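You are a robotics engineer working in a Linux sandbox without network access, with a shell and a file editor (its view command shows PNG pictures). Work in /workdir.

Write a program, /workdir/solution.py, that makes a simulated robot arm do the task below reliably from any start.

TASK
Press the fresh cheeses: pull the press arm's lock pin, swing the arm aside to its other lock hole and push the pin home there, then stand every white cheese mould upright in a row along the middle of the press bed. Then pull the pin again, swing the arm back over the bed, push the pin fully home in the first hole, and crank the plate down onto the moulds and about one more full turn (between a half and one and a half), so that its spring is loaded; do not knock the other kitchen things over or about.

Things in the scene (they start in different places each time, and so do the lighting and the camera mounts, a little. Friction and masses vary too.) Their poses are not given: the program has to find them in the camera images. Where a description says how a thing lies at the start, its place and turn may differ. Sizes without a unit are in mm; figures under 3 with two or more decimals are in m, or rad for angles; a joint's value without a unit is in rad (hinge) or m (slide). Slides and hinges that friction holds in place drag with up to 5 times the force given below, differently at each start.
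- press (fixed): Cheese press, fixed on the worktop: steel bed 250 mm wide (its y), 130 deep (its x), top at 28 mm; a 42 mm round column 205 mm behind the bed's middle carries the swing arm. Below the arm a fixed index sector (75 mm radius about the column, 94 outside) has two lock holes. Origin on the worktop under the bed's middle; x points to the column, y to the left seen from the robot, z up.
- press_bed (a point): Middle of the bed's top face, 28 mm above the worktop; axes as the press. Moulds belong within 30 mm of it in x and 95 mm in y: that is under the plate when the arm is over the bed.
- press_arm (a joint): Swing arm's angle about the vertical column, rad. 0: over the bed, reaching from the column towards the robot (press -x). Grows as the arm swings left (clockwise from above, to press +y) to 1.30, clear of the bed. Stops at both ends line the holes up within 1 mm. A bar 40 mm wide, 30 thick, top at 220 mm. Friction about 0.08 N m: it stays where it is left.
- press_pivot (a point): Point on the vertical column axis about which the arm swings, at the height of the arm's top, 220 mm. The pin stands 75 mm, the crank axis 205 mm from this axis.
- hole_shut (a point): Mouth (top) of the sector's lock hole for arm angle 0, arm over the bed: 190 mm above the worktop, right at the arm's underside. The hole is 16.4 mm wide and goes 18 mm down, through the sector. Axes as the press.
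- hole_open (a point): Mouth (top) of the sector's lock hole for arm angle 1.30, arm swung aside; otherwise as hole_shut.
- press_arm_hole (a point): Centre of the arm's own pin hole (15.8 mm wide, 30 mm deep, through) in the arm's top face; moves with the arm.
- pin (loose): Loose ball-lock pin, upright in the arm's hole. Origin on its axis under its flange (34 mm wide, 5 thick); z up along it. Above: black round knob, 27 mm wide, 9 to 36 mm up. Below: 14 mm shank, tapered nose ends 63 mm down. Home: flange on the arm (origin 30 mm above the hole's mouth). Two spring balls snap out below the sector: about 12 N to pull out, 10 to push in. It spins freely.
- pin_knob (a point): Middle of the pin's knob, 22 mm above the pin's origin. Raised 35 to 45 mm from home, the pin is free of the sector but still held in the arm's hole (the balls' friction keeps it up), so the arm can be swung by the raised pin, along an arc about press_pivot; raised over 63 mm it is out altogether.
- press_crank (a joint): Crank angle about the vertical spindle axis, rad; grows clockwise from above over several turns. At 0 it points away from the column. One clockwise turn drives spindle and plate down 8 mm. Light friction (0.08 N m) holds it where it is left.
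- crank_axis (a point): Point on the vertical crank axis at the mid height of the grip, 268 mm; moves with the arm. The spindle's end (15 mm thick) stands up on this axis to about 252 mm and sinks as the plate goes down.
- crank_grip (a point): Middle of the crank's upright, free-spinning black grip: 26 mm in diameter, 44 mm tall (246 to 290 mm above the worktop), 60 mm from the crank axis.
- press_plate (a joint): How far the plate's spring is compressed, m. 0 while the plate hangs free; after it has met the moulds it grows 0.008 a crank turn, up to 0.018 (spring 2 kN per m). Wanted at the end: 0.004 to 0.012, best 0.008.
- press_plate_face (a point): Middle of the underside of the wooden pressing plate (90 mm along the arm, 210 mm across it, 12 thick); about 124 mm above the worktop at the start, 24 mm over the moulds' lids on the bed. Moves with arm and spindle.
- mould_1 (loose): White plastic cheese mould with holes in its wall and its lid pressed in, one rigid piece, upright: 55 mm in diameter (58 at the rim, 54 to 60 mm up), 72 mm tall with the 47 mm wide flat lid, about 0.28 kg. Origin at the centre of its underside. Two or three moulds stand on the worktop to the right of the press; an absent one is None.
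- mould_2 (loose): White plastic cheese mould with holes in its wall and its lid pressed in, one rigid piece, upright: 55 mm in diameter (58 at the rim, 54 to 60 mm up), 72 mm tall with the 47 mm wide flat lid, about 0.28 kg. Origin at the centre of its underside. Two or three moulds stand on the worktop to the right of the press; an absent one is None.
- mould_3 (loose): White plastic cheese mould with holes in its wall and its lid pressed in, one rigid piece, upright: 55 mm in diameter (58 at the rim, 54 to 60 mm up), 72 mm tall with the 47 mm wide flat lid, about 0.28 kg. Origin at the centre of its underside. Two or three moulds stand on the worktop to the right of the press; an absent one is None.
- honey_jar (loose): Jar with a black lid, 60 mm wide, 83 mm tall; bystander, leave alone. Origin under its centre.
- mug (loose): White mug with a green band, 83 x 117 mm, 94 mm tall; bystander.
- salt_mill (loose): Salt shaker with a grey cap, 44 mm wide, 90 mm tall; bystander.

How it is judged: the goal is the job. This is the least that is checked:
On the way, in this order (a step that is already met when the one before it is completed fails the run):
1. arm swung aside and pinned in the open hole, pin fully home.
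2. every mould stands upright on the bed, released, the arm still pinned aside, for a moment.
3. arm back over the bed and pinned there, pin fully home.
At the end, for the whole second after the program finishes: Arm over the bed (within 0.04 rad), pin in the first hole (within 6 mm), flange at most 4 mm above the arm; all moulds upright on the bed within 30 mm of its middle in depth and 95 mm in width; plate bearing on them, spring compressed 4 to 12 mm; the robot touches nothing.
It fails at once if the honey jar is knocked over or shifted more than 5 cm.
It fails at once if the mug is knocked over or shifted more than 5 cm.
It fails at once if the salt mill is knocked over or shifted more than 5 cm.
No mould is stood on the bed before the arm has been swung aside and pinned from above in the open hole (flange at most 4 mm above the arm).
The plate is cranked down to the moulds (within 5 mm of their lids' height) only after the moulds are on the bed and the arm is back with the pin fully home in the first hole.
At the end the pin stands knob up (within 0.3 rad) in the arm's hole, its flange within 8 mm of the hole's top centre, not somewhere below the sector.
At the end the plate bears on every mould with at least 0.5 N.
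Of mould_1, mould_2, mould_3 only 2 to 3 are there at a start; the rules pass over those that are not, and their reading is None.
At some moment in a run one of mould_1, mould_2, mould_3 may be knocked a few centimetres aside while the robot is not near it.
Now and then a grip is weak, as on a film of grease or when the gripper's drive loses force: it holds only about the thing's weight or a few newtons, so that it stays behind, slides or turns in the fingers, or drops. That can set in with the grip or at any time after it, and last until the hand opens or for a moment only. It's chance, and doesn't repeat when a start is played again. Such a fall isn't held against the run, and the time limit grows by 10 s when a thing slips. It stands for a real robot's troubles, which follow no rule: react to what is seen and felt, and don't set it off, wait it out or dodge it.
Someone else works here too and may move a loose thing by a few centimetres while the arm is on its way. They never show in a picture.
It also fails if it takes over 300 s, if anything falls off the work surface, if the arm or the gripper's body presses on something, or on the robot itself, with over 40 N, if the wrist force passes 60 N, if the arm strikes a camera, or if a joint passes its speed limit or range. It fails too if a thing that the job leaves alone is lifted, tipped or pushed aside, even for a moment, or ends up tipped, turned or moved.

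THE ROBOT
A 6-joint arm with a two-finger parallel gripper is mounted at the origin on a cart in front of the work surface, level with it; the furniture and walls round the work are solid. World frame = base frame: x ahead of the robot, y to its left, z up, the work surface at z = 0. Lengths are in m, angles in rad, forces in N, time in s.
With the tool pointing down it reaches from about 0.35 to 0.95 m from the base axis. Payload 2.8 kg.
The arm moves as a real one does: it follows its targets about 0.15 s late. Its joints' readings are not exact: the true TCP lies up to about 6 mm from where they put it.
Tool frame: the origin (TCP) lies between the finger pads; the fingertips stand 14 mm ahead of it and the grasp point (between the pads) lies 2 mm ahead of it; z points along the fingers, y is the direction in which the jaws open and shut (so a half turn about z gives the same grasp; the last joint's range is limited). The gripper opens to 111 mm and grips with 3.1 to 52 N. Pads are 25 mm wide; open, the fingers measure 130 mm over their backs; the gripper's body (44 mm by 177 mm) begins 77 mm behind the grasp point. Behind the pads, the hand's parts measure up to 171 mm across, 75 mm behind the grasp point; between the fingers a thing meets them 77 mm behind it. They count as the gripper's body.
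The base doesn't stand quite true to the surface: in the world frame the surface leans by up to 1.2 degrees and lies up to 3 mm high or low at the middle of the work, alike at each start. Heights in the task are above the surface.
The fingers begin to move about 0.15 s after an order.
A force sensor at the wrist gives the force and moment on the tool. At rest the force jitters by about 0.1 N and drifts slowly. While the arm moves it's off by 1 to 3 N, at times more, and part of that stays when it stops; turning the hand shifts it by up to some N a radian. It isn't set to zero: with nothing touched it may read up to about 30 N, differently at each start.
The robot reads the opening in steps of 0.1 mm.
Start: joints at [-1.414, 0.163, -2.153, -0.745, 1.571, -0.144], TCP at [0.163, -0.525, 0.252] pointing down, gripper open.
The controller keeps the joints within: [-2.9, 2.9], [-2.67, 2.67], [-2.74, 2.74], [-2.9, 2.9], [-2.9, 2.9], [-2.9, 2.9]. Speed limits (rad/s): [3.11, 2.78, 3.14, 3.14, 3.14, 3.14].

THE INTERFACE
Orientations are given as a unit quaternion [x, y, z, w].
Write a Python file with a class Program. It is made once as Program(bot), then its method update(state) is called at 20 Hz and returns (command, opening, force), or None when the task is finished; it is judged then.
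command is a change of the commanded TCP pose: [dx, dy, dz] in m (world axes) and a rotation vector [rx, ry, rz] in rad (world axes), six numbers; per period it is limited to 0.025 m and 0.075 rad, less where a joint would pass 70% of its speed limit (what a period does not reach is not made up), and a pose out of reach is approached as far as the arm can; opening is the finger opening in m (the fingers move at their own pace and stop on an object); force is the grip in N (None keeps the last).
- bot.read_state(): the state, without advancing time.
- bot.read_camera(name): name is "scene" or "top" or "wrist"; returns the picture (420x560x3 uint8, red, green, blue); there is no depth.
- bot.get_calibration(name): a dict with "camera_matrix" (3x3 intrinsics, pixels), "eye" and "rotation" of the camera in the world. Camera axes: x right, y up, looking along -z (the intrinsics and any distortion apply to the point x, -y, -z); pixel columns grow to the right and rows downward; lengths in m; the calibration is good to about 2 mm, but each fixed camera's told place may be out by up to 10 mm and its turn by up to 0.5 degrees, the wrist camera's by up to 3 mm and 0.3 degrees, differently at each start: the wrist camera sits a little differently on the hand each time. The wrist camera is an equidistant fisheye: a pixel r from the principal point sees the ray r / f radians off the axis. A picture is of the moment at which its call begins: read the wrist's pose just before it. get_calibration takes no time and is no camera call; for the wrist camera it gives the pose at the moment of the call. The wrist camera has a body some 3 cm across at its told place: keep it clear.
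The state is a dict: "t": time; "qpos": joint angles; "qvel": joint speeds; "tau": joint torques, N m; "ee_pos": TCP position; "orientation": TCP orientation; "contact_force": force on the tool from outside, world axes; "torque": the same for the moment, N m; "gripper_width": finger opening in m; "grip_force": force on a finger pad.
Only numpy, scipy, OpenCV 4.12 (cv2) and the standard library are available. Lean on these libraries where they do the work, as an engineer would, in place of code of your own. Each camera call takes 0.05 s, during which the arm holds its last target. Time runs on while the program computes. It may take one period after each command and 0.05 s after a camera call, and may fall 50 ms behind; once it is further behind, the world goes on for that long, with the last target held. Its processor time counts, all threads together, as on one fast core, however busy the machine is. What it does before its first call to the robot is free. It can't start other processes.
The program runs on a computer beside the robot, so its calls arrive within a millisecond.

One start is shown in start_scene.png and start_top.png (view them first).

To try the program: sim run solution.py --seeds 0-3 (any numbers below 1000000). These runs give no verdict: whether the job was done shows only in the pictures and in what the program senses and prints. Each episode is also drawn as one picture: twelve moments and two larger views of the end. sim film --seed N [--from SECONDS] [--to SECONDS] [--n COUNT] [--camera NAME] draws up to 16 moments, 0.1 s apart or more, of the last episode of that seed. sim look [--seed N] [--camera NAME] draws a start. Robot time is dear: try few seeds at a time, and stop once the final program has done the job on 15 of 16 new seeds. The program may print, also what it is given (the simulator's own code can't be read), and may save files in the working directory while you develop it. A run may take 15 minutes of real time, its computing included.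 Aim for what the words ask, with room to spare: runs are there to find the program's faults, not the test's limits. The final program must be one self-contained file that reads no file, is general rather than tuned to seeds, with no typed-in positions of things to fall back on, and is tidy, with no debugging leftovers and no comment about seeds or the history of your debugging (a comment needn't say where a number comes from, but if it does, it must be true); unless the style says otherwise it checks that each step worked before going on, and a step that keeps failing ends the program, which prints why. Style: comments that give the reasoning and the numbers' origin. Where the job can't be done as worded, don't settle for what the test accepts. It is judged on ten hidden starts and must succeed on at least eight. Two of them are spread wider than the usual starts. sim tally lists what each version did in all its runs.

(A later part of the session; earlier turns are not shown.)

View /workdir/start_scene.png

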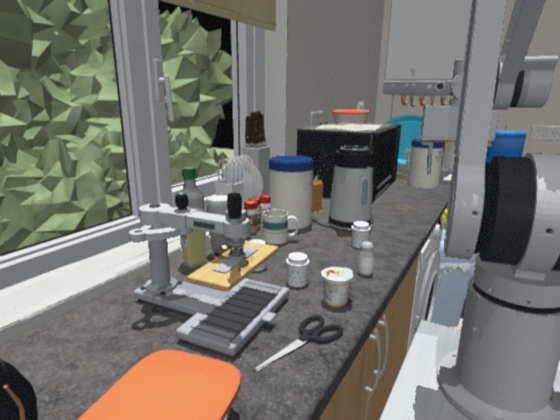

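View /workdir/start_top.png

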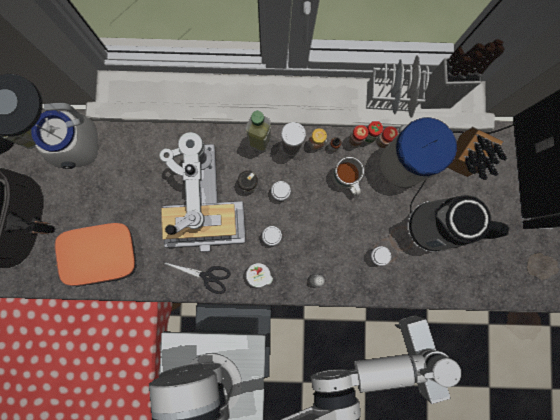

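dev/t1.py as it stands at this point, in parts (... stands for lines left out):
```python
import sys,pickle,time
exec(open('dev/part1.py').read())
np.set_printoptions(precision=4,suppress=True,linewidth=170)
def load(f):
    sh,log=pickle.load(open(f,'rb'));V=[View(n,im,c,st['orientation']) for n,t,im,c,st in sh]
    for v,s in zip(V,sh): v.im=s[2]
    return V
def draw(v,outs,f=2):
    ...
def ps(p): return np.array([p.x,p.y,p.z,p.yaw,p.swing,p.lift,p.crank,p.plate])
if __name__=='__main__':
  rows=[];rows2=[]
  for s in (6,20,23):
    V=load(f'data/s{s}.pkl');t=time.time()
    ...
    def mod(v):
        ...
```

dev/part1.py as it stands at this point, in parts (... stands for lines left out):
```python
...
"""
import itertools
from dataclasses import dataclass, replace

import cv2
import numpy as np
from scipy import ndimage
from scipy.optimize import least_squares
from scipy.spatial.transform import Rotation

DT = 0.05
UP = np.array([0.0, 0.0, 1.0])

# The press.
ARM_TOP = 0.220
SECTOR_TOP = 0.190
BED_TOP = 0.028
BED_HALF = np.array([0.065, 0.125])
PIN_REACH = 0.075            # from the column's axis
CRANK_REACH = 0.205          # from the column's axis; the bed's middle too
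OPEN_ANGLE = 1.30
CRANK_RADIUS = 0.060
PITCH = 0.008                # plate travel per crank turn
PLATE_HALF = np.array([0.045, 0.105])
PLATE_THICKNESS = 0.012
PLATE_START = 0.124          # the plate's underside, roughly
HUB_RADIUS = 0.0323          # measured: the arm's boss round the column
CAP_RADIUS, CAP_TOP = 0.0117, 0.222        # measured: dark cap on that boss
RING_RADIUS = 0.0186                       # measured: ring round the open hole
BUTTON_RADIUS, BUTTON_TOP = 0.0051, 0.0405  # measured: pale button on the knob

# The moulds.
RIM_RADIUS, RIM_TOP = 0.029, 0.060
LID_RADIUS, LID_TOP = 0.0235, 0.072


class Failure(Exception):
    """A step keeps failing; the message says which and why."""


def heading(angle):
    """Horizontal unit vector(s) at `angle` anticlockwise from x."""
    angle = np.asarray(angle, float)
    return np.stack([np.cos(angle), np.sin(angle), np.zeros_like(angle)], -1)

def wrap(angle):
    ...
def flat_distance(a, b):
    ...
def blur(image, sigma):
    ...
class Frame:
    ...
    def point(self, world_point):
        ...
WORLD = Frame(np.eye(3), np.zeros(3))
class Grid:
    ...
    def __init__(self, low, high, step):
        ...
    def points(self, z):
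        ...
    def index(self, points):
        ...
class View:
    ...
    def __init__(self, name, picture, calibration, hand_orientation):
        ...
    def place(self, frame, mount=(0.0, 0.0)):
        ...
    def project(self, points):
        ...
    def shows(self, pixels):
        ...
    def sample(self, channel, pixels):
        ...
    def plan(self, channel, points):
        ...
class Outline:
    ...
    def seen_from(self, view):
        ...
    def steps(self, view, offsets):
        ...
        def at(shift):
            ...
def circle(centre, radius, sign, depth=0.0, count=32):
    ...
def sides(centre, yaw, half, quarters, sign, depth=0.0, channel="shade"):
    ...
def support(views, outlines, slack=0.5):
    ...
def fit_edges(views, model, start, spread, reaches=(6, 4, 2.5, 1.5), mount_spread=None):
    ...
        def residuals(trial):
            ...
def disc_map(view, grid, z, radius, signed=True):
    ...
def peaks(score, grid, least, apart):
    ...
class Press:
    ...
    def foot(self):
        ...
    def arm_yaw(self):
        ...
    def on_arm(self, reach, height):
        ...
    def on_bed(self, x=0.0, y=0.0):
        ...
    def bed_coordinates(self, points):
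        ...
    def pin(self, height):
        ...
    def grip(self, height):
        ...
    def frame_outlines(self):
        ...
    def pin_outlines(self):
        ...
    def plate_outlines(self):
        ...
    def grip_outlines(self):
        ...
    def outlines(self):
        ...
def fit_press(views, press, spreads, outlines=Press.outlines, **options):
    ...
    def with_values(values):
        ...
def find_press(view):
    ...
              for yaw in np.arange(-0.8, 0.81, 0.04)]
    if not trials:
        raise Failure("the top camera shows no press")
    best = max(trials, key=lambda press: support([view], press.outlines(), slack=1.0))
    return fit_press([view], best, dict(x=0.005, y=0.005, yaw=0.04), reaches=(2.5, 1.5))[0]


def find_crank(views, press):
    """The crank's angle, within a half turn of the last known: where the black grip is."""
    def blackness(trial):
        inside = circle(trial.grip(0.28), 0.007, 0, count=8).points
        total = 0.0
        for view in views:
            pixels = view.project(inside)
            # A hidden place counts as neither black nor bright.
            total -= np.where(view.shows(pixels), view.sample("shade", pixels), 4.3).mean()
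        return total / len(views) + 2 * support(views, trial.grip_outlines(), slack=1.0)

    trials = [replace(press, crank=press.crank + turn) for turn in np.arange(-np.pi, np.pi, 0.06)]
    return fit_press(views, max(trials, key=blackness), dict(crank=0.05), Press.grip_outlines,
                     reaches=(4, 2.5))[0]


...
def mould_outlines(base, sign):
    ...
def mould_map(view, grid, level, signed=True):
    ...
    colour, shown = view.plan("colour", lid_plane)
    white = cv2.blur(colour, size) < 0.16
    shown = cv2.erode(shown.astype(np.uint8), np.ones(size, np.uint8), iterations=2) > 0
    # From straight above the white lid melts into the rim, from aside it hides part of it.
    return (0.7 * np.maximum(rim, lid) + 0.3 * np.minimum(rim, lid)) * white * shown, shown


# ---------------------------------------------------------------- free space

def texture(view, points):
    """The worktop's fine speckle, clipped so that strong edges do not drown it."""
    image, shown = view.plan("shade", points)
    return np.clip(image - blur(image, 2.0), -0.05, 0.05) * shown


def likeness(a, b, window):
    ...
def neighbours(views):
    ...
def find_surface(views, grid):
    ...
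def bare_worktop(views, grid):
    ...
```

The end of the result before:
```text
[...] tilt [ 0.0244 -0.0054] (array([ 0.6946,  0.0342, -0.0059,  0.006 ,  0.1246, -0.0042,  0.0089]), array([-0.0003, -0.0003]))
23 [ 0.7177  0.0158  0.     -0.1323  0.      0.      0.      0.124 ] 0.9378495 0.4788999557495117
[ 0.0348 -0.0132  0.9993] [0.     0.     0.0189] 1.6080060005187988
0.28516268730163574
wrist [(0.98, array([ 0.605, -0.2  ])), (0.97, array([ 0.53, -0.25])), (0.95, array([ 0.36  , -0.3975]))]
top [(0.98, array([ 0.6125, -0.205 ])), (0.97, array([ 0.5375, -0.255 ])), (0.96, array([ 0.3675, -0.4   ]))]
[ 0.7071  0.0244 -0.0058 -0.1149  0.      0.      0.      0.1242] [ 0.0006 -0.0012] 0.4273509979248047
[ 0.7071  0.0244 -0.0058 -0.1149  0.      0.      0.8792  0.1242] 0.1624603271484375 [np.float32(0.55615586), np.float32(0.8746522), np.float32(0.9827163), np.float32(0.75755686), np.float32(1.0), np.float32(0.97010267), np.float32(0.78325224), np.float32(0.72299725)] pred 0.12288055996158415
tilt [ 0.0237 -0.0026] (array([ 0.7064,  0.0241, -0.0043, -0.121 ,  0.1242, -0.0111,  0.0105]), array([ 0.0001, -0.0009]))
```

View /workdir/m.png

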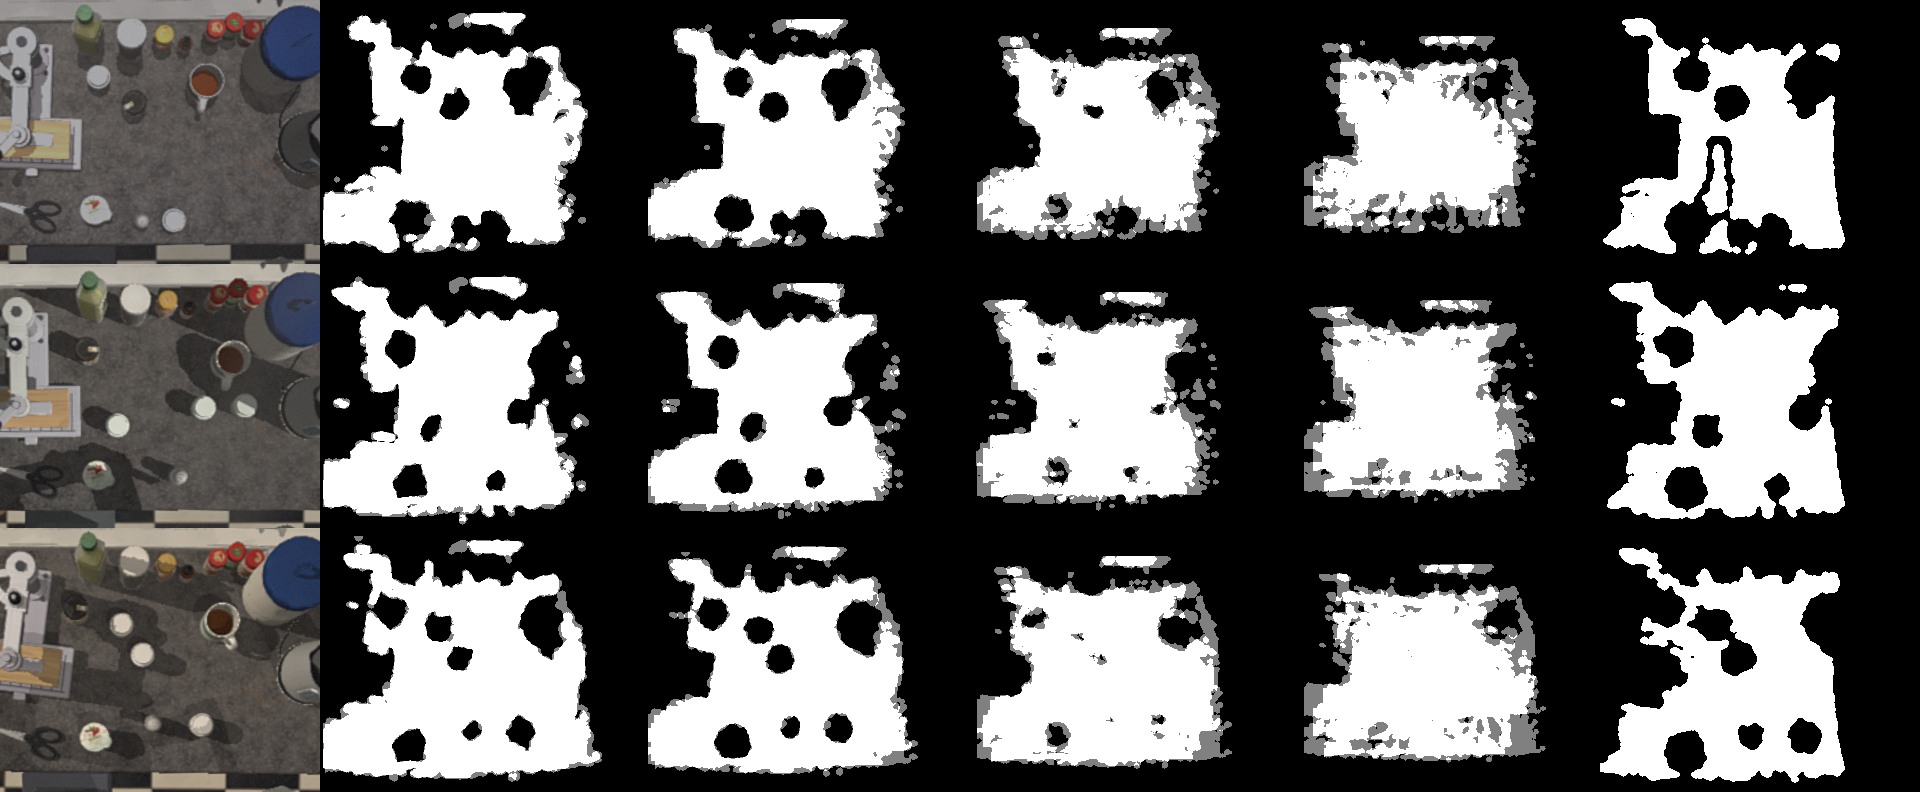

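```bash
cd /workdir; python3 - <<'E'
s=open('dev/part1.py').read()
s=s.replace("from scipy.optimize import least_squares","from scipy.optimize import least_squares, linear_sum_assignment")
s=s.replace('''

class Failure(''','''
# The hand.
TRAVEL = 0.335               # TCP height: the fingertips clear a raised pin (0.30) and the crank
SURVEY = 0.350
KNOB_HOLD = 0.026            # TCP over the pin's origin: the fingertips stay 7 mm off the flange
CRANK_HOLD = 0.276           # TCP height: the fingertips pass 10 mm over the spindle's end
MOULD_HOLD = 0.044           # TCP over a mould's underside: the rim lies in the pads' middle
YAW_RANGE = (-2.75, 1.8)     # keeps the last joint inside 2.9 rad all over the work area


class Failure(''')
s=s.replace('''def find_crank(''','''def find_lean(views, press, frame):
    """The frame in which the press stands upright on z = 0, and the press in that frame."""
    centre = press.pin(0)

    def turn(values):
        return Rotation.from_rotvec([values[0], values[1], 0]).as_matrix()

    def model(values):
        moved = Press(*values[2:6], plate=values[6])
        return [replace(outline, points=centre + (outline.points - centre) @ turn(values).T)
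                for outline in moved.outlines()]

    values, mount = fit_edges(views, model,
                              [0, 0, press.x, press.y, press.z, press.yaw, press.plate],
                              [0.02, 0.02, 0.005, 0.005, 0.005, 0.02, 0.005], mount_spread=0.002)
    axes = frame.axes @ turn(values)
    foot = frame.origin + frame.axes @ (centre + turn(values) @ (values[2:5] - centre))
    upright = Frame(axes, UP * (foot @ axes[:, 2]) / axes[2, 2])
    return upright, mount, Press(*upright.point(foot), values[5], plate=values[6])


def find_arm(views, press):
    """The swing and the pin's lift, searched over their whole ranges, then refined."""
    press = max((replace(press, swing=swing) for swing in np.linspace(0, OPEN_ANGLE, 53)),
                key=lambda p: support(views, p.frame_outlines()[2:3] + p.plate_outlines(), 3.0))
    press = fit_press(views, press, dict(x=0.003, y=0.003, z=0.002, swing=0.03, plate=0.004),
                      lambda p: p.frame_outlines() + p.plate_outlines(), reaches=(8, 4, 2))[0]
    return find_pin(views, press)


def find_pin(views, press):
    press = max((replace(press, lift=lift) for lift in np.arange(-0.006, 0.064, 0.002)),
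                key=lambda p: support(views, p.pin_outlines(), 2.0))
    return fit_press(views, press, dict(lift=0.005), Press.pin_outlines, reaches=(4, 2.5))[0]


def find_crank(''')
s=s.replace('''# ---------------------------------------------------------------- free space
''','''def over_bed(press, points, margin=0.0):
    return (np.abs(press.bed_coordinates(points)) < BED_HALF + margin).all(-1)


def find_moulds(view, press, around, span):
    """The bases of the upright moulds that one picture shows within `span` of a point."""
    grid = Grid(around - span - 0.04, around + span + 0.04, 0.002)
    bed = over_bed(press, grid.points(0))
    # On the dark worktop a mould is always the brighter; on the steel it may be either.
    score = np.where(bed, mould_map(view, grid, BED_TOP, signed=False)[0],
                     mould_map(view, grid, 0.0)[0] - 0.2)
    bases = []
    for _, base in peaks(score, grid, 0.5, 0.03):
        on_bed = over_bed(press, base)
        bases.append(fit_edges([view], lambda b: mould_outlines(b, 0 if on_bed else 1),
                               base + on_bed * BED_TOP * UP, [0.003, 0.003, 0.002],
                               reaches=(3, 2))[0])
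    return bases


# ---------------------------------------------------------------- free space
''')
s+='''

class Room:
    """Where the hand can go: a cautious height map of everything on the worktop.

    A place is free only if a camera has looked through it at bare worktop, so
    things need not be recognised to be avoided. Moulds may move, so they are cut
    out of the map and passed in as cylinders.
    """
    LEVELS = np.arange(0.02, 0.31, 0.02)
    ROOMY = 0.035             # more clearance than this is of no further use

    def __init__(self, views, grid, press, mould_places):
        self.grid = grid
        bare = bare_worktop(views, grid)
        # Straight edges off the worktop (the sill) can agree too; they are cut off from it.
        labels = ndimage.label(np.any(bare, 0))[0]
        worktop = labels == np.bincount(labels[labels > 0]).argmax()
        front = grid.x[worktop.sum(1) > 0.25 * worktop.sum(1).max(), 0].min()

        height = np.zeros(grid.x.shape)
        for level in self.LEVELS:
            blocked = np.ones(grid.x.shape, bool)
            for view, seen in zip(views, bare):
                floor = view.eye + (grid.points(level) - view.eye) / (1 - level / view.eye[2])
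                cells = grid.index(floor)[..., ::-1].astype(np.float32)
                blocked &= cv2.remap(seen * worktop, cells, None, cv2.INTER_NEAREST) == 0
            # A mug's handle overhangs, but above the mug's height (94 mm) nothing floats.
            if level > 0.09:
                blocked &= height > level - 0.001
            height[blocked] = level + 0.02
        floor = grid.points(0)
        height[grid.x < front + 0.012] = 0      # before the worktop's edge there is only air
        for place in mould_places:
            height[flat_distance(floor, place) < RIM_RADIUS + 0.012] = 0
        # The press is known, and once its arm is aside it is flat but for column and sector.
        height[over_bed(press, floor, 0.014) | (press.bed_coordinates(floor)[..., 1] > -0.05)] = 0
        height[over_bed(press, floor)] = BED_TOP
        height[flat_distance(floor, press.foot) < HUB_RADIUS + 0.003] = CAP_TOP
        for swing in np.linspace(0, OPEN_ANGLE, 8):
            hole = replace(press, swing=swing).pin(0)
            height[flat_distance(floor, hole) < RING_RADIUS] = SECTOR_TOP

        # Signed distance per level, less the 4 mm that the correlation window eats off a thing.
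        self.distance = []
        for level in self.LEVELS:
            solid = ndimage.binary_opening(height > level + 0.001, iterations=2)
            solid[[0, -1]] |= grid.x[[0, -1]] > front
            self.distance.append(grid.step * (ndimage.distance_transform_edt(~solid)
                                              - ndimage.distance_transform_edt(solid)) - 0.004)
        self.distance = np.array(self.distance)

    @staticmethod
    def hand(opening, carrying=False):
        """Upright discs that cover the hand: tool x, y, lowest z over the TCP, radius, weight."""
        finger = opening / 2 + 0.006
        parts = [(x, y, -0.014, 0.008, 1.0) for x in (-0.007, 0.007) for y in (-finger, finger)]
        body = [(x, y, 0.014) for x in (-0.011, 0.011) for y in (-0.077, 0.077)]
        body += [(0, y, 0.024) for y in (-0.045, 0, 0.045)]
        # The map shows a cone of unseen air over each thing, so a slight overlap with the
        # body counts for little, and one that persists 50 mm higher counts in full.
        parts += [(x, y, z, radius, weight) for x, y, radius in body
                  for z, weight in ((0.073, 0.05), (0.123, 0.5))]
        parts += [(0.072, -0.004, 0.130, 0.022, 0.5), (0, 0, 0.19, 0.05, 0.5)]   # camera, wrist
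        if carrying:
            parts.append((0, 0, -MOULD_HOLD, RIM_RADIUS, 2.0))
        return np.array(parts)

    def clearance(self, parts, tcp, yaw, moulds):
        """Each part's distance to the nearest thing, for arrays of TCP positions and yaws."""
        yaw = np.asarray(yaw)[..., None]
        centres = (tcp[..., None, :] + parts[:, :1] * heading(yaw)
                   + parts[:, 1:2] * heading(yaw - np.pi / 2) + parts[:, 2:3] * UP)
        level = np.clip(centres[..., 2] / 0.02 - 1, 0, len(self.LEVELS) - 1).astype(int)
        cells = np.clip(np.rint(self.grid.index(centres)).astype(int), 0,
                        np.array(self.grid.x.shape) - 1)
        distance = self.distance[level, cells[..., 0], cells[..., 1]]
        for base in moulds:
            beside = flat_distance(centres, base) - RIM_RADIUS
            over = centres[..., 2] > base[2] + LID_TOP + 0.01
            distance = np.where(over, distance, np.minimum(distance, beside))
        return distance - parts[:, 3]

    def crowding(self, parts, clearance):
        return np.maximum(1 - clearance / self.ROOMY, 0) ** 2 @ parts[:, 4]

    def plan_grasp(self, base, others, wanted_yaw):
        """The yaw and opening that leave most room round a mould."""
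        yaws = np.arange(*YAW_RANGE, 0.05)
        options = []
        for opening, handicap in ((0.084, 0.0), (0.072, 0.6)):
            parts = self.hand(opening)
            clearance = self.clearance(parts, base + MOULD_HOLD * UP, yaws, others)
            cost = self.crowding(parts, clearance) + 0.08 * np.abs(yaws - wanted_yaw) + handicap
            best = cost.argmin()
            options.append((cost[best], yaws[best], opening, clearance[best, :4].min()))
        _, yaw, opening, finger_room = min(options)
        if finger_room < -0.004:
            raise Failure("there is no room for the fingers beside a mould")
        return yaw, opening

    def plan_carry(self, start, start_yaw, goal, goal_yaw, others):
        """Waypoints (TCP, yaw) from over `start` to over `goal`, by way of one corner.

        The lowest way with room is taken, so that a mould that slips lands upright.
        At 55 mm it still clears the bed after sliding 24 mm, down to the pads' tips;
        at 125 mm it clears the bystanders, and at travel height everything.
        """
        parts = self.hand(2 * RIM_RADIUS, carrying=True)
        corners = Grid(np.minimum(start, goal) - [0.12, 0.08, 0],
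                       np.maximum(start, goal) + [0.12, 0.01, 0], 0.03).points(0).reshape(-1, 3)
        corners = corners[np.linalg.norm(corners, axis=1) > 0.38]        # within the arm's reach
        corner_yaws = np.repeat(np.linspace(start_yaw, goal_yaw, 3), len(corners))
        corners = np.tile(corners, (3, 1))
        share = np.linspace(0, 1, 25)
        way = np.concatenate([start + share[:, None] * (corners - start)[:, None],
                              corners[:, None] + share[:, None] * (goal - corners)[:, None]], 1)
        yaws = np.hstack([start_yaw + np.outer(corner_yaws - start_yaw, share),
                          corner_yaws[:, None] + np.outer(goal_yaw - corner_yaws, share)])
        stride = flat_distance(way[:, 1:], way[:, :-1]) + 0.06 * np.abs(np.diff(yaws))
        gone = np.c_[np.zeros(len(way)), stride.cumsum(1)][..., None]
        for height in (0.055 + MOULD_HOLD, 0.125 + MOULD_HOLD, TRAVEL + 0.02):
            way[..., 2] = height
            clearance = self.clearance(parts, way, yaws, others)
            # Tight ends are a given; away from them 15 mm are asked for.
            needed = np.minimum(np.minimum(clearance[:, :1] + 0.1 * gone,
                                           clearance[:, -1:] + 0.1 * (gone[:, -1:] - gone)), 0.015)
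            safe = ((clearance > needed - 0.003) | (parts[:, 4] < 0.1)).all((1, 2))
            # A mould should not be carried over things, even where it clears them.
            underneath = self.clearance(parts[-1:], way * [1, 1, 0] + 0.09 * UP, yaws, others)
            burden = 1 + self.crowding(parts, clearance) + self.crowding(parts[-1:], underneath)
            if safe.any():
                break
        best = ((burden[:, 1:] * stride).sum(1) + 100 * ~safe).argmin()
        return [(way[best, i].copy(), yaws[best, i]) for i in (0, len(share), -1)]


# ---------------------------------------------------------------- the arm

def ease(share):
    return share * share * (3 - 2 * share)


class Arm:
    """Motion and sensing in the worktop's frame, with the hand pointing straight down."""

    def __init__(self, bot):
        self.bot = bot
        self.state = bot.read_state()
        self.frame, self.mount = WORLD, np.zeros(2)
        self.sent = np.array(self.state["ee_pos"])        # the commanded pose, in the world
        self.sent_rotation = Rotation.from_quat(self.state["orientation"])
        tool_x = self.sent_rotation.apply([1, 0, 0])
        self.yaw = np.arctan2(tool_x[1], tool_x[0])
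        self.opening, self.grip = self.state["gripper_width"], 20.0
        self.rest_forces = []
        self.zero, self.turning_bias = np.zeros(3), 0j

    @property
    def target(self):
        return self.frame.point(self.sent)

    @property
    def position(self):
        return self.frame.point(self.state["ee_pos"])

    @property
    def width(self):
        return self.state["gripper_width"]

    @property
    def force(self):
        """The outside force since the last tare."""
        tool_x = Rotation.from_quat(self.state["orientation"]).apply([1, 0, 0])
        bias = self.turning_bias * complex(*tool_x[:2])
        return (self.state["contact_force"] - np.array([bias.real, bias.imag, 0])) \\
            @ self.frame.axes - self.zero

    def learn_bias(self):
        """Part of the sensor's offset turns with the hand; fit it to the readings at rest."""
        yaws, forces = (np.array(column) for column in zip(*self.rest_forces))
        design = np.c_[np.ones(len(yaws)), np.exp(1j * yaws)]
        self.turning_bias = np.linalg.lstsq(design, forces[:, :2] @ [1, 1j], rcond=None)[0][1]

    def tare(self):
        readings = []
        for _ in range(3):
            yield from self.wait(DT)
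            readings.append(self.force)
        self.zero = self.zero + np.mean(readings, 0)

    def step(self, position, yaw=None):
        """Command one period's move."""
        self.yaw = self.yaw if yaw is None else yaw
        rotation = (Rotation.from_matrix(self.frame.axes)
                    * Rotation.from_euler("xz", [np.pi, self.yaw]))
        shift = self.frame.origin + self.frame.axes @ position - self.sent
        turn = (rotation * self.sent_rotation.inv()).as_rotvec()
        # Stay under the interface's limits, so that `sent` remains the true target.
        shift *= 0.024 / max(np.linalg.norm(shift), 0.024)
        turn *= 0.072 / max(np.linalg.norm(turn), 0.072)
        self.sent = self.sent + shift
        self.sent_rotation = Rotation.from_rotvec(turn) * self.sent_rotation
        yield np.r_[shift, turn]

    def wait(self, seconds):
        for _ in range(round(seconds / DT)):
            yield from self.step(self.target)

    def move(self, goal, yaw=None, speed=0.3, stop=None):
        """A straight move with eased ends; False if `stop()` cut it short."""
        start, start_yaw = self.target, self.yaw
        yaw = start_yaw if yaw is None else yaw
        distance, turn = np.linalg.norm(goal - start), abs(yaw - start_yaw)
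        # Easing peaks at 1.5 times the mean speed; the root keeps acceleration under 1 m/s^2.
        seconds = max(1.5 * distance / speed, 1.5 * turn / 1.3, np.sqrt(6 * distance),
                      np.sqrt(turn))
        periods = int(np.ceil(seconds / DT))
        for share in ease(np.arange(1, periods + 1) / max(periods, 1)):
            if stop and stop():
                return False
            yield from self.step(start + share * (goal - start),
                                 start_yaw + share * (yaw - start_yaw))
        return True

    def settle(self):
        """Wait until the arm, which follows 0.15 s late, has come to rest."""
        yield from self.wait(0.2)
        for _ in range(12):
            if np.abs(self.state["qvel"]).max() < 0.015:
                return
            yield from self.wait(DT)

    def rise(self, height=TRAVEL, speed=0.3):
        if self.target[2] < height:
            yield from self.move(np.r_[self.target[:2], height], speed=speed)

    def travel(self, point, yaw, height=TRAVEL):
        """Up, over to `point`, and to rest there."""
        yield from self.rise(height)
        goal = np.r_[point[:2], height]
        for _ in range(3):
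            yield from self.move(goal, yaw, speed=0.4)
            yield from self.settle()
            if np.linalg.norm(self.position - goal) < 0.005:
                self.rest_forces.append((yaw, np.array(self.state["contact_force"])))
                return
            # The controller dropped part of the move: start afresh from where the arm is.
            self.sent = np.array(self.state["ee_pos"])
            self.sent_rotation = Rotation.from_quat(self.state["orientation"])
        raise Failure(f"the arm cannot reach {np.round(goal, 3)}")

    def look(self, name="wrist"):
        hand = self.bot.read_state()["orientation"]
        calibration = self.bot.get_calibration(name)
        view = View(name, self.bot.read_camera(name), calibration, hand)
        return view.place(self.frame, self.mount)

    def give(self, wanted=0.0):
        """One period's yielding to the outside force, to bring it to `wanted`."""
        return np.clip(COMPLIANCE * (self.force - wanted), -0.02, 0.02) * DT

    def descend(self, goal, speed=0.08):
        """Lower the open hand to `goal`; False, and back up, if it meets something."""
        yield from self.tare()
        start = self.target
        arrived = yield from self.move(goal, speed=speed, stop=lambda: self.force[2] > 7)
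        if not arrived:
            yield from self.move(start)
        yield from self.settle()
        return arrived

    def close(self, grip, size, yielding=True):
        """Close on a thing `size` wide, centring the hand on it; True if it is held."""
        yield from self.tare()
        self.opening, self.grip = 0.0, grip
        widths = []
        while len(widths) < 8 or (np.ptp(widths[-5:]) > 0.0003 and len(widths) < 60):
            yield from self.step(self.target + self.give() * [1, 1, 0] * yielding)
            widths.append(self.width)
        return self.holds(size)

    def holds(self, size):
        return abs(self.width - size) < 0.005

    def release(self, opening):
        self.opening = opening
        for _ in range(40):
            yield from self.wait(DT)
            if abs(self.width - opening) < 0.003:
                return

    def press_down(self, lowest, slow_below, limit, sideways=None):
        """Go down until the force reaches `limit` (True) or the TCP is at `lowest` (False).

        With `sideways`, the hand yields horizontally, keeping that force on it.
        """
        for _ in range(200):
            push = self.force[2]
            if push > limit:
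                return True
            if self.position[2] < lowest:
                return False
            speed = np.clip(3 * (self.target[2] - slow_below), 0.008, 0.03)
            drift = 0.0 if sideways is None else self.give(sideways) * [1, 1, 0]
            yield from self.step(self.target + drift
                                 - UP * speed * DT * np.clip(1.2 - push / limit, 0.2, 1))
        return False

    def relax(self, seconds=0.4, wanted=0.0):
        """Let stored force out, so that nothing jumps when the fingers open."""
        for _ in range(round(seconds / DT)):
            yield from self.step(self.target + self.give(wanted))


COMPLIANCE = 0.0004


# ---------------------------------------------------------------- the job

class Program:
    def __init__(self, bot):
        self.arm = Arm(bot)
        self.press = self.room = None
        self.moulds = []
        self.job = self.run()

    def update(self, state):
        self.arm.state = state
        command = next(self.job, None)
        return None if command is None else (command, self.arm.opening, self.arm.grip)

    def report(self, text):
        print(f"{self.arm.state['t']:6.1f} s  {text}")

    def run(self):
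        try:
            yield from self.survey()
            yield from self.pin_arm(OPEN_ANGLE)
            yield from self.load_bed()
            yield from self.pin_arm(0.0)
            yield from self.crank_down()
            self.report("done")
        except Failure as failure:
            self.report(f"stopped: {failure}")

    # ---- looking round

    def survey(self):
        """Find the press, the moulds and the free space."""
        arm = self.arm
        top = arm.look("top")
        press = find_press(top)
        bed = press.on_bed()
        # The moulds stand to the right of the press, within the arm's reach.
        area = Grid((0.2, bed[1] - 0.85), (0.88, bed[1] + 0.1), 0.0025)
        rough = [place for _, place in peaks(mould_map(top, area, 0.0)[0], area, 0.8, 0.03)]
        right = min([place[1] for place in rough] + [bed[1] - 0.4]) - 0.04

        # Zigzag over that area with the fingers shut, so that they hide little.
        arm.opening = 0.0
        views = []
        for row, y in enumerate(np.linspace(right, bed[1], int((bed[1] - right) / 0.14) + 2)):
            far = min(bed[0] + 0.16, np.sqrt(0.8 ** 2 - y ** 2))
            near = max(bed[0] - 0.15, np.sqrt(max(0.38 ** 2 - y ** 2, 0)))
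            for x in np.linspace(near, far, 3 if row < 2 else 2)[::-1 if row % 2 else 1]:
                yield from arm.travel((x, y), -np.pi / 2, SURVEY)
                views.append(arm.look())

        # Pictures of the press at different yaws also show where the camera sits on the hand.
        close = []
        for reach, turn in ((0.12, -1.3), (0.20, 1.0), (0.19, 0.0), (PIN_REACH, 0.0)):
            yield from arm.travel(press.on_arm(reach, 0), press.yaw + turn)
            close.append(arm.look())
        arm.learn_bias()

        surface = find_surface(views, Grid(area.low, (0.8, bed[1]), 0.003))
        for view in [top] + views + close:
            view.place(surface)
        press = fit_press(close, find_press(top),
                          dict(x=0.01, y=0.01, z=0.005, yaw=0.03, plate=0.004),
                          reaches=(18, 11, 6, 4), mount_spread=0.003)[0]
        arm.frame, arm.mount, self.press = find_lean(close, press, surface)
        for view in close:
            view.place(arm.frame, arm.mount)
        self.check_press(close)

        # A mould must convince in three pictures; true ones score over 0.9, the rest under 0.65.
        scores = np.sort([mould_map(view, area, 0.0)[0] for view in views], 0)[-3:].mean(0)
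        self.moulds = [place for _, place in peaks(scores, area, 0.78, 0.03)]
        self.room = Room(views, area, self.press, self.moulds)
        if len(self.moulds) not in (2, 3):
            raise Failure(f"found {len(self.moulds)} moulds instead of two or three")
        self.report(f"found the press and {len(self.moulds)} moulds")

    def check_press(self, views):
        if min(support(views, outlines, 1.5) for outlines in
               (self.press.frame_outlines(), self.press.pin_outlines())) < 0.5:
            raise Failure("the press or its pin does not look as expected")

    # ---- the pin and the swing arm

    def look_at_arm(self):
        """Measure the swing and the pin's lift from two places, ending over the pin."""
        views = []
        for reach in (0.17, PIN_REACH):
            yield from self.arm.travel(self.press.on_arm(reach, 0), self.press.arm_yaw)
            views.append(self.arm.look())
        self.press = find_arm(views, self.press)
        self.check_press(views)

    def pin_arm(self, goal):
        """Bring the arm to the stop at `goal` and pin it there."""
        for attempt in range(7):
            yield from self.look_at_arm()
            swing, lift = self.press.swing, self.press.lift
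            if abs(swing - goal) < 0.035 and lift < 0.0025:
                self.report(f"arm pinned at {swing:.3f} rad, pin {lift * 1000:.1f} mm from home")
                return
            if attempt < 6:
                trouble = yield from self.shift_pin(goal)
                yield from self.arm.relax()
                yield from self.arm.release(0.055)
                if trouble:
                    self.report(trouble)
        raise Failure(f"the arm could not be pinned at {goal:.2f} rad")

    def shift_pin(self, goal):
        """Pull the pin, swing the arm by it and push it home; returns what went wrong, if anything.

        The jaws lie across the arm, so that they push the pin round instead of
        relying on friction, and the fingers stay clear of the crank.
        """
        arm = self.arm
        arm.opening = 0.055
        yield from arm.travel(self.press.pin(0), self.press.arm_yaw)
        yield from arm.release(0.055)
        if not (yield from arm.descend(self.press.pin(KNOB_HOLD))):
            return "the hand met something on its way to the pin"
        if not (yield from arm.close(40.0, 0.027)):
            return "the fingers missed the pin's knob"
        home = arm.position[2] - self.press.lift

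        # A pin that is in the right hole already, but not home, only needs the push.
        if abs(self.press.swing - goal) > 0.035 or self.press.lift > 0.025:
            if not (yield from self.pull_pin(home)):
                return "the pin slipped in the fingers"
            if not (yield from self.swing_arm(goal)):
                return "the arm did not reach its stop"

        # The push ends on the flange, at 2.5 times the balls' 10 N. If the fingers slide
        # down the knob, they meet the flange 7 mm lower and push on that.
        landed = yield from arm.press_down(home - 0.012, home + 0.003, 25.0, np.zeros(3))
        if not landed or arm.position[2] > home + 0.003:
            return "the pin did not go home"
        return None

    def pull_pin(self, home):
        """Raise the pin to 40 mm, the middle of its free range, and see that it came along."""
        arm = self.arm
        # One picture mixes lift with sideways error, so only the change is trusted.
        error = find_pin([arm.look()], self.press).lift - self.press.lift
        for _ in range(80):
            missing = home + 0.040 - arm.target[2]
            if abs(missing) < 0.0003 or abs(arm.force[2]) > 35:
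                break
            yield from arm.step(arm.target + arm.give() * [1, 1, 0]
                                + UP * DT * np.clip(5 * missing, -0.03, 0.03))
        yield from arm.settle()
        self.press = replace(self.press, lift=find_pin([arm.look()], self.press).lift - error)
        return arm.holds(0.027) and self.press.lift > 0.0355

    def swing_arm(self, goal):
        """Lead the raised pin along its arc until the stop pushes back."""
        arm = self.arm
        sense = 1.0 if goal > OPEN_ANGLE / 2 else -1.0
        offset = arm.target - self.press.pin(0)
        swing, rate = self.press.swing, 0.0
        for _ in range(300):
            here = replace(self.press, swing=swing)
            forward = sense * heading(here.arm_yaw + np.pi / 2)
            resistance = -arm.force @ forward
            left = sense * (goal - swing)
            # Friction takes up to 5.3 N at the pin, and the moving sensor errs by 3 N.
            if resistance > 13 or left < -0.2 or not arm.holds(0.027):
                break
            rate = min(rate + 0.05, np.clip(2.5 * (left - 0.02), 0.08, 0.55))
            swing += sense * rate * DT
            give = arm.give()
            offset += give - (give @ forward) * forward
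            here = replace(self.press, swing=swing)
            yield from arm.step(here.pin(0) + offset,
                                self.press.yaw - np.clip(swing, 0, OPEN_ANGLE))
        self.press = replace(self.press, swing=np.clip(swing, 0, OPEN_ANGLE))
        yield from arm.relax(0.6, -2.0 * forward)
        return left < 0.05 and arm.holds(0.027)

    # ---- the moulds

    def spot_moulds(self, around, span):
        """Update the moulds' places from one wrist picture; returns the indices of those seen."""
        found = find_moulds(self.arm.look(), self.press, around, span)
        if not found:
            return set()
        distance = flat_distance(np.array(self.moulds)[:, None], np.array(found))
        seen = set()
        for known, new in zip(*linear_sum_assignment(np.minimum(distance, 0.2))):
            if distance[known, new] < 0.2:
                self.moulds[known] = found[new]
                seen.add(int(known))
        return seen

    def others(self, index):
        return self.moulds[:index] + self.moulds[index + 1:]

    def next_move(self):
        """(mould, place) to do next, or None when the row is complete.

        The row is filled from its far end, so that no mould has to pass another.
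        72 mm between places leaves 14 mm between rims and 23 mm to the allowed width.
        """
        row = (0.072, 0.0, -0.072) if len(self.moulds) == 3 else (0.045, -0.045)
        places = np.array([self.press.on_bed(y=y) for y in row])
        distance = flat_distance(np.array(self.moulds)[:, None], places)
        empty = [slot for slot in range(len(row)) if distance[:, slot].min() > 0.009]
        # Moulds on the bed come first: out of line, they may block a place.
        loose = sorted((index for index in range(len(row)) if distance[index].min() > 0.009),
                       key=lambda index: (not over_bed(self.press, self.moulds[index], 0.03),
                                          distance[index].min()))
        for index in loose:
            astray = over_bed(self.press, self.moulds[index])
            for slot in sorted(empty, key=lambda s: distance[index, s]) if astray else empty:
                if np.delete(distance[:, slot], index).min() > 2 * RIM_RADIUS + 0.004:
                    return index, places[slot]
        if loose:
            raise Failure("the moulds on the bed block each other's places")
        return None

    def look_at_bed(self):
        """See where the moulds on the bed stand; True if all that should be there are seen."""
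        expected = {i for i, base in enumerate(self.moulds) if over_bed(self.press, base)}
        seen = set()
        for y in (0.06, 0.10, 0.0):      # shadows and glare differ from place to place
            yield from self.arm.travel(self.press.on_bed(-0.01, y), self.press.yaw - np.pi / 2)
            seen |= self.spot_moulds(self.press.on_bed(), 0.17)
            if expected <= seen:
                return True
        return False

    def load_bed(self):
        for _ in range(len(self.moulds) + 6):
            move = self.next_move()
            if move is None:
                self.report("the moulds stand in a row")
                return
            trouble = yield from self.shift_mould(*move)
            if trouble:
                self.report(trouble)
            elif not (yield from self.look_at_bed()):
                raise Failure("a mould on the bed does not stand upright")
        raise Failure("the moulds could not be brought onto the bed")

    def find_again(self, index):
        """Look for a mould from above and round about its last known place."""
        last = self.moulds[index]
        for shift in ((0, 0), (0.06, 0.08), (-0.04, -0.08)):
            yield from self.arm.travel(last[:2] + shift, self.arm.yaw)
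            if index in self.spot_moulds(last, 0.16):
                return
        raise Failure("a mould is lost or has fallen over")

    def shift_mould(self, index, place):
        """Take one mould to its place; returns what went wrong, if anything."""
        arm = self.arm
        row_yaw = self.press.yaw - np.pi / 2     # jaws across the row, camera away from the arm

        # It may have been moved at any time, so it is looked at from high up and again with
        # the fingertips just over the bystanders, until it is where the hand is.
        yaw = self.room.plan_grasp(self.moulds[index], self.others(index), row_yaw)[0]
        yield from arm.travel(self.moulds[index], yaw)
        if index not in self.spot_moulds(self.moulds[index], 0.16):
            yield from self.find_again(index)
        for _ in range(4):
            base = self.moulds[index]
            yaw, arm.opening = self.room.plan_grasp(base, self.others(index), row_yaw)
            if flat_distance(arm.target, base) > 0.002 or abs(yaw - arm.yaw) > 0.01:
                yield from arm.travel(base, yaw)
            yield from arm.move(base + 0.118 * UP, stop=lambda: False)
            yield from arm.settle()
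            if index not in self.spot_moulds(base, 0.1):
                yield from self.find_again(index)
            elif flat_distance(self.moulds[index], base) < 0.008:
                break
        else:
            return "a mould keeps moving"

        base = self.moulds[index]
        yield from arm.move(base + 0.118 * UP)
        if not (yield from arm.descend(base + MOULD_HOLD * UP)):
            return "the hand met something on its way to a mould"
        opening = arm.opening
        if not (yield from arm.close(30.0, 2 * RIM_RADIUS, yielding=False)):
            yield from arm.release(opening)
            return "the fingers missed a mould"

        for waypoint, yaw in self.room.plan_carry(base, arm.yaw, place, row_yaw,
                                                  self.others(index)):
            yield from arm.move(waypoint, yaw, speed=0.2,
                                stop=lambda: not arm.holds(2 * RIM_RADIUS))
        yield from arm.settle()
        if not arm.holds(2 * RIM_RADIUS):
            self.moulds[index] = arm.position * [1, 1, 0]
            yield from arm.release(opening)
            yield from self.find_again(index)
            return "a mould slipped out of the fingers"

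        # Set it down by touch: it may have slid up to 24 mm down the pads.
        standing = place[2] + MOULD_HOLD
        yield from arm.move(place + (MOULD_HOLD + 0.027) * UP, speed=0.15)
        yield from arm.settle()
        yield from arm.tare()
        yield from arm.press_down(standing - 0.008, standing + 0.004, 6.0)
        yield from arm.release(0.078)
        self.moulds[index] = place
        return None

    # ---- the crank

    def look_at_crank(self):
        """Measure the crank's angle and the plate's height, always from the same three places."""
        views = []
        for x, y in ((0.04, 0.0), (-0.05, 0.05), (-0.05, -0.05)):
            yield from self.arm.travel(self.stance.on_bed(x, y), self.stance.yaw)
            views.append(self.arm.look())
        press = max((replace(self.press, plate=plate) for plate in np.arange(0.09, 0.135, 0.003)),
                    key=lambda p: support(views, p.plate_outlines(), 1.0))
        press = fit_press(views, press,
                          dict(x=0.003, y=0.003, z=0.002, swing=0.01, plate=0.005))[0]
        self.press = find_crank(views, press)
        self.check_press(views)

    def crank_down(self):
        """Crank until the spring is compressed by one turn."""
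        self.stance = self.press
        yield from self.look_at_crank()
        start = self.press
        lids = BED_TOP + LID_TOP
        for _ in range(7):
            # Once the plate rests on the lids, further travel of the spindle goes into the spring.
            travel = (self.press.crank - start.crank) / (2 * np.pi) * PITCH
            spring = travel - (start.plate - self.press.plate)
            self.report(f"plate at {self.press.plate * 1000:.1f} mm, "
                        f"spring compressed {spring * 1000:.1f} mm")
            if abs(spring - PITCH) < 0.0015:
                if abs(self.press.plate - lids) > 0.005:
                    raise Failure("the plate rests on something other than the moulds' lids")
                return
            to_go = PITCH - spring if spring > 0.003 else start.plate - lids + PITCH - travel
            trouble = yield from self.turn_crank(2 * np.pi * to_go / PITCH)
            yield from self.arm.release(0.06)
            if trouble:
                self.report(trouble)
            yield from self.look_at_crank()
        raise Failure("the spring could not be loaded")

    def turn_crank(self, angle):
        """Turn the crank by `angle`; returns what went wrong, if anything.

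        The grip spins freely, so the hand keeps its yaw. The circle's centre gives way to
        the radial and vertical force, and so finds the true axis within a turn.
        """
        arm = self.arm
        arm.opening = 0.06
        yield from arm.travel(self.press.grip(0), self.press.yaw)
        yield from arm.release(0.06)
        if not (yield from arm.descend(self.press.grip(CRANK_HOLD))):
            return "the hand met something on its way to the crank"
        if not (yield from arm.close(30.0, 0.026)):
            return "the fingers missed the crank's grip"

        offset = arm.target - self.press.grip(0)
        goal, rate = self.press.crank + angle, 0.0
        while abs(goal - self.press.crank) > 0.002:
            if not arm.holds(0.026):
                return "the crank's grip slipped out of the fingers"
            if np.linalg.norm(arm.force) > 30:
                yield from arm.relax()
                return "the crank resists"
            left = goal - self.press.crank
            rate = min(rate + 0.08, 1.2, np.sqrt(2 * abs(left)), abs(left) / DT)
            # The hand trails its target by 0.15 s, and so does the direction of the drag.
            outward = heading(self.press.arm_yaw + np.pi - self.press.crank
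                              + np.sign(left) * rate * 0.15)
            give = arm.give()
            offset += (give @ outward) * outward + give * UP
            self.press = replace(self.press, crank=self.press.crank + np.sign(left) * rate * DT)
            yield from arm.step(self.press.grip(0) + offset)
        yield from arm.settle()
        yield from arm.relax()
        return None
'''
open('solution.py','w').write(s)
E
cat > dev/dbg.py <<'E'

# ---- development wrapper
import pickle as _pk, sys as _sys, traceback as _tb
np.set_printoptions(precision=4,suppress=True,linewidth=170)
_P=Program; _look=Arm.look
def _where(g):
    n=[]
    while g is not None and hasattr(g,'gi_code'): n.append(g.gi_code.co_name); g=g.gi_yieldfrom
    return n
class Program(_P):
    def __init__(s,bot):
        super().__init__(bot); s.log=[]; s.shots=[]; s.bot=bot
        s.name='%05d'%int(bot.get_calibration('top')['eye'][0]*1e6%1e5); print('ID',s.name)
        def look(arm,name='wrist'):
            st=bot.read_state();c=bot.get_calibration(name);im=bot.read_camera(name)
            tag=_sys._getframe(1).f_code.co_name
            s.shots.append((name,'%s %.1f'%(tag,st['t']),im,c,st)); s.meta.append((arm.frame.axes,arm.frame.origin,arm.mount,s.press and dict(s.press.__dict__),[m.copy() for m in s.moulds]))
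            return View(name,im,c,st['orientation']).place(arm.frame,arm.mount)
        s.meta=[]; Arm.look=look; s.last=None
    def update(s,st):
        try: r=super().update(st)
        except Exception:
            _tb.print_exc(file=_sys.stdout); r=None
        a=s.arm; w=_where(s.job)
        s.log.append(dict(t=st['t'],w=w,target=a.target,pos=a.position,F=a.force,width=a.width,gf=st['grip_force'],yaw=a.yaw,q=st['qpos'],opening=a.opening,press=s.press and dict(s.press.__dict__),moulds=[m.copy() for m in s.moulds]))
        k=w[1] if len(w)>1 else None
        if EXTRA and r is not None and w[-2:]==['wait','step'] and 'settle' in w and st['t']-getattr(s,'tx',0)>4 and s.room:
            s.tx=st['t']; a.look('top'); a.look('scene')
        if r is None or len(s.log)%400==0:
            if r is None: a.look('top'); a.look('scene')
            if r is None or PERIODIC:
                _pk.dump((s.shots,s.log),open('/workdir/data/r_%s.pkl'%s.name,'wb')); _pk.dump((s.meta,s.room and s.room.distance.astype(np.float16)),open('/workdir/data/m_%s.pkl'%s.name,'wb'))
        return r
EXTRA=True; PERIODIC=True
E
cat > dev/go.sh <<'E'
#!/bin/bash
cd /workdir; cat solution.py dev/dbg.py $2 > dev/run.py; sim run dev/run.py --seeds $1 > dev/out.txt 2>&1; cat dev/out.txt; cat dev/out.txt >> dev/all.txt
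python3 - <<'P'
import re,os
for s,i in re.findall(r'seed (\d+): .*?ID (\d+)',open('dev/out.txt').read(),re.S):
    for k in 'rm':
        if os.path.exists(f'data/{k}_{i}.pkl'): os.rename(f'data/{k}_{i}.pkl',f'data/{k}{s}.pkl')
P
E
chmod +x dev/go.sh
cat > dev/t2.py <<'E'
import pickle,time
exec(open('solution.py').read())
np.set_printoptions(precision=4,suppress=True,linewidth=170)
rows=[]
for s in (6,20,23):
    sh,log=pickle.load(open(f'data/s{s}.pkl','rb'));V=[View(n,im,c,st['orientation']) for n,t,im,c,st in sh]
    top,views,close=V[0],V[2:12],V[12:];bed=find_press(top).on_bed()
    area = Grid((0.2, bed[1] - 0.85), (0.88, bed[1] + 0.1), 0.0025);t=time.time()
    surface = find_surface(views, Grid(area.low, (0.8, bed[1]), 0.003))
    for v in V:v.place(surface)
    press = fit_press(close, find_press(top),dict(x=0.01, y=0.01, z=0.005, yaw=0.03, plate=0.004),reaches=(18, 11, 6, 4), mount_spread=0.003)[0]
    F,m,press=find_lean(close,press,surface);print(F.axes[:,2],F.origin,m,press)
    for v in close:v.place(F,m)
    print(find_arm(close[1:3],press))
    scores = np.sort([mould_map(view, area, 0.0)[0] for view in views], 0)[-3:].mean(0)
    M=[place for _, place in peaks(scores, area, 0.78, 0.03)]
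    room=Room(views,area,press,M);print(time.time()-t)
    im=[cv2.cvtColor((np.clip(room.distance[k]/.035,0,1)*200+55*(room.distance[k]>0)).astype(np.uint8),8) for k in (0,4,7)]
    for i,b in enumerate(M):
        t=time.time();y,o=room.plan_grasp(b,M[:i]+M[i+1:],press.yaw-np.pi/2);w=room.plan_carry(b,y,press.on_bed(y=.07),press.yaw-np.pi/2,M[:i]+M[i+1:]);print(b,y,o,w,time.time()-t)
        P=room.hand(o);C=b+P[:,:1]*heading(y)+P[:,1:2]*heading(y-np.pi/2)
        for I in im:
            for c,p in zip(C,P): cv2.circle(I,tuple(area.index(c)[::-1].astype(int).tolist()),int(p[3]/.0025),(0,0,255))
            cv2.polylines(I,[np.array([area.index(x[0])[::-1] for x in w]).astype(np.int32)],False,(255,0,0))
    rows.append(np.hstack(im[::-1])[::-1,::-1])
cv2.imwrite('m.png',cv2.resize(np.vstack(rows),None,fx=1.5,fy=1.5))
E
python3 dev/t2.py
```

View /workdir/m.png

```text
[0.0275 0.0002 0.9996] [0.   0.   0.01] [ 0.0002 -0.0013] Press(x=np.float64(0.7037052304408937), y=np.float64(0.012037457365500612), z=np.float64(-7.75059118644096e-19), yaw=np.float64(-0.040384471344923144), swing=0.0, lift=0.0, crank=0.0, plate=np.float64(0.12329583249611498))
Press(x=np.float64(0.7035137330891469), y=np.float64(0.011247672778149984), z=np.float64(0.0011701220050313998), yaw=np.float64(-0.040384471344923144), swing=np.float64(0.001338189878693444), lift=np.float64(-0.001694089364059413), crank=0.0, plate=np.float64(0.12193009342002943))
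7.460021257400513
[ 0.6525 -0.1453  0.    ] -0.2500000000000089 0.084 [(array([ 0.6525, -0.1453,  0.099 ]), np.float64(-0.2500000000000089)), (array([ 0.5017, -0.0753,  0.099 ]), np.float64(-1.6111807981398196)), (array([0.5017, 0.0903, 0.099 ]), np.float64(-1.6111807981398196))] 0.7648141384124756
Traceback (most recent call last):
  File "/workdir/dev/t2.py", line 20, in <module>
    t=time.time();y,o=room.plan_grasp(b,M[:i]+M[i+1:],press.yaw-np.pi/2);w=room.plan_carry(b,y,press.on_bed(y=.07),press.yaw-np.pi/2,M[:i]+M[i+1:]);print(b,y,o,w,time.time()-t)
                      ~~~~~~~~~~~~~~~^^^^^^^^^^^^^^^^^^^^^^^^^^^^^^^^^^^
  File "<string>", line 627, in plan_grasp
Failure: there is no room for the fingers beside a mould
```

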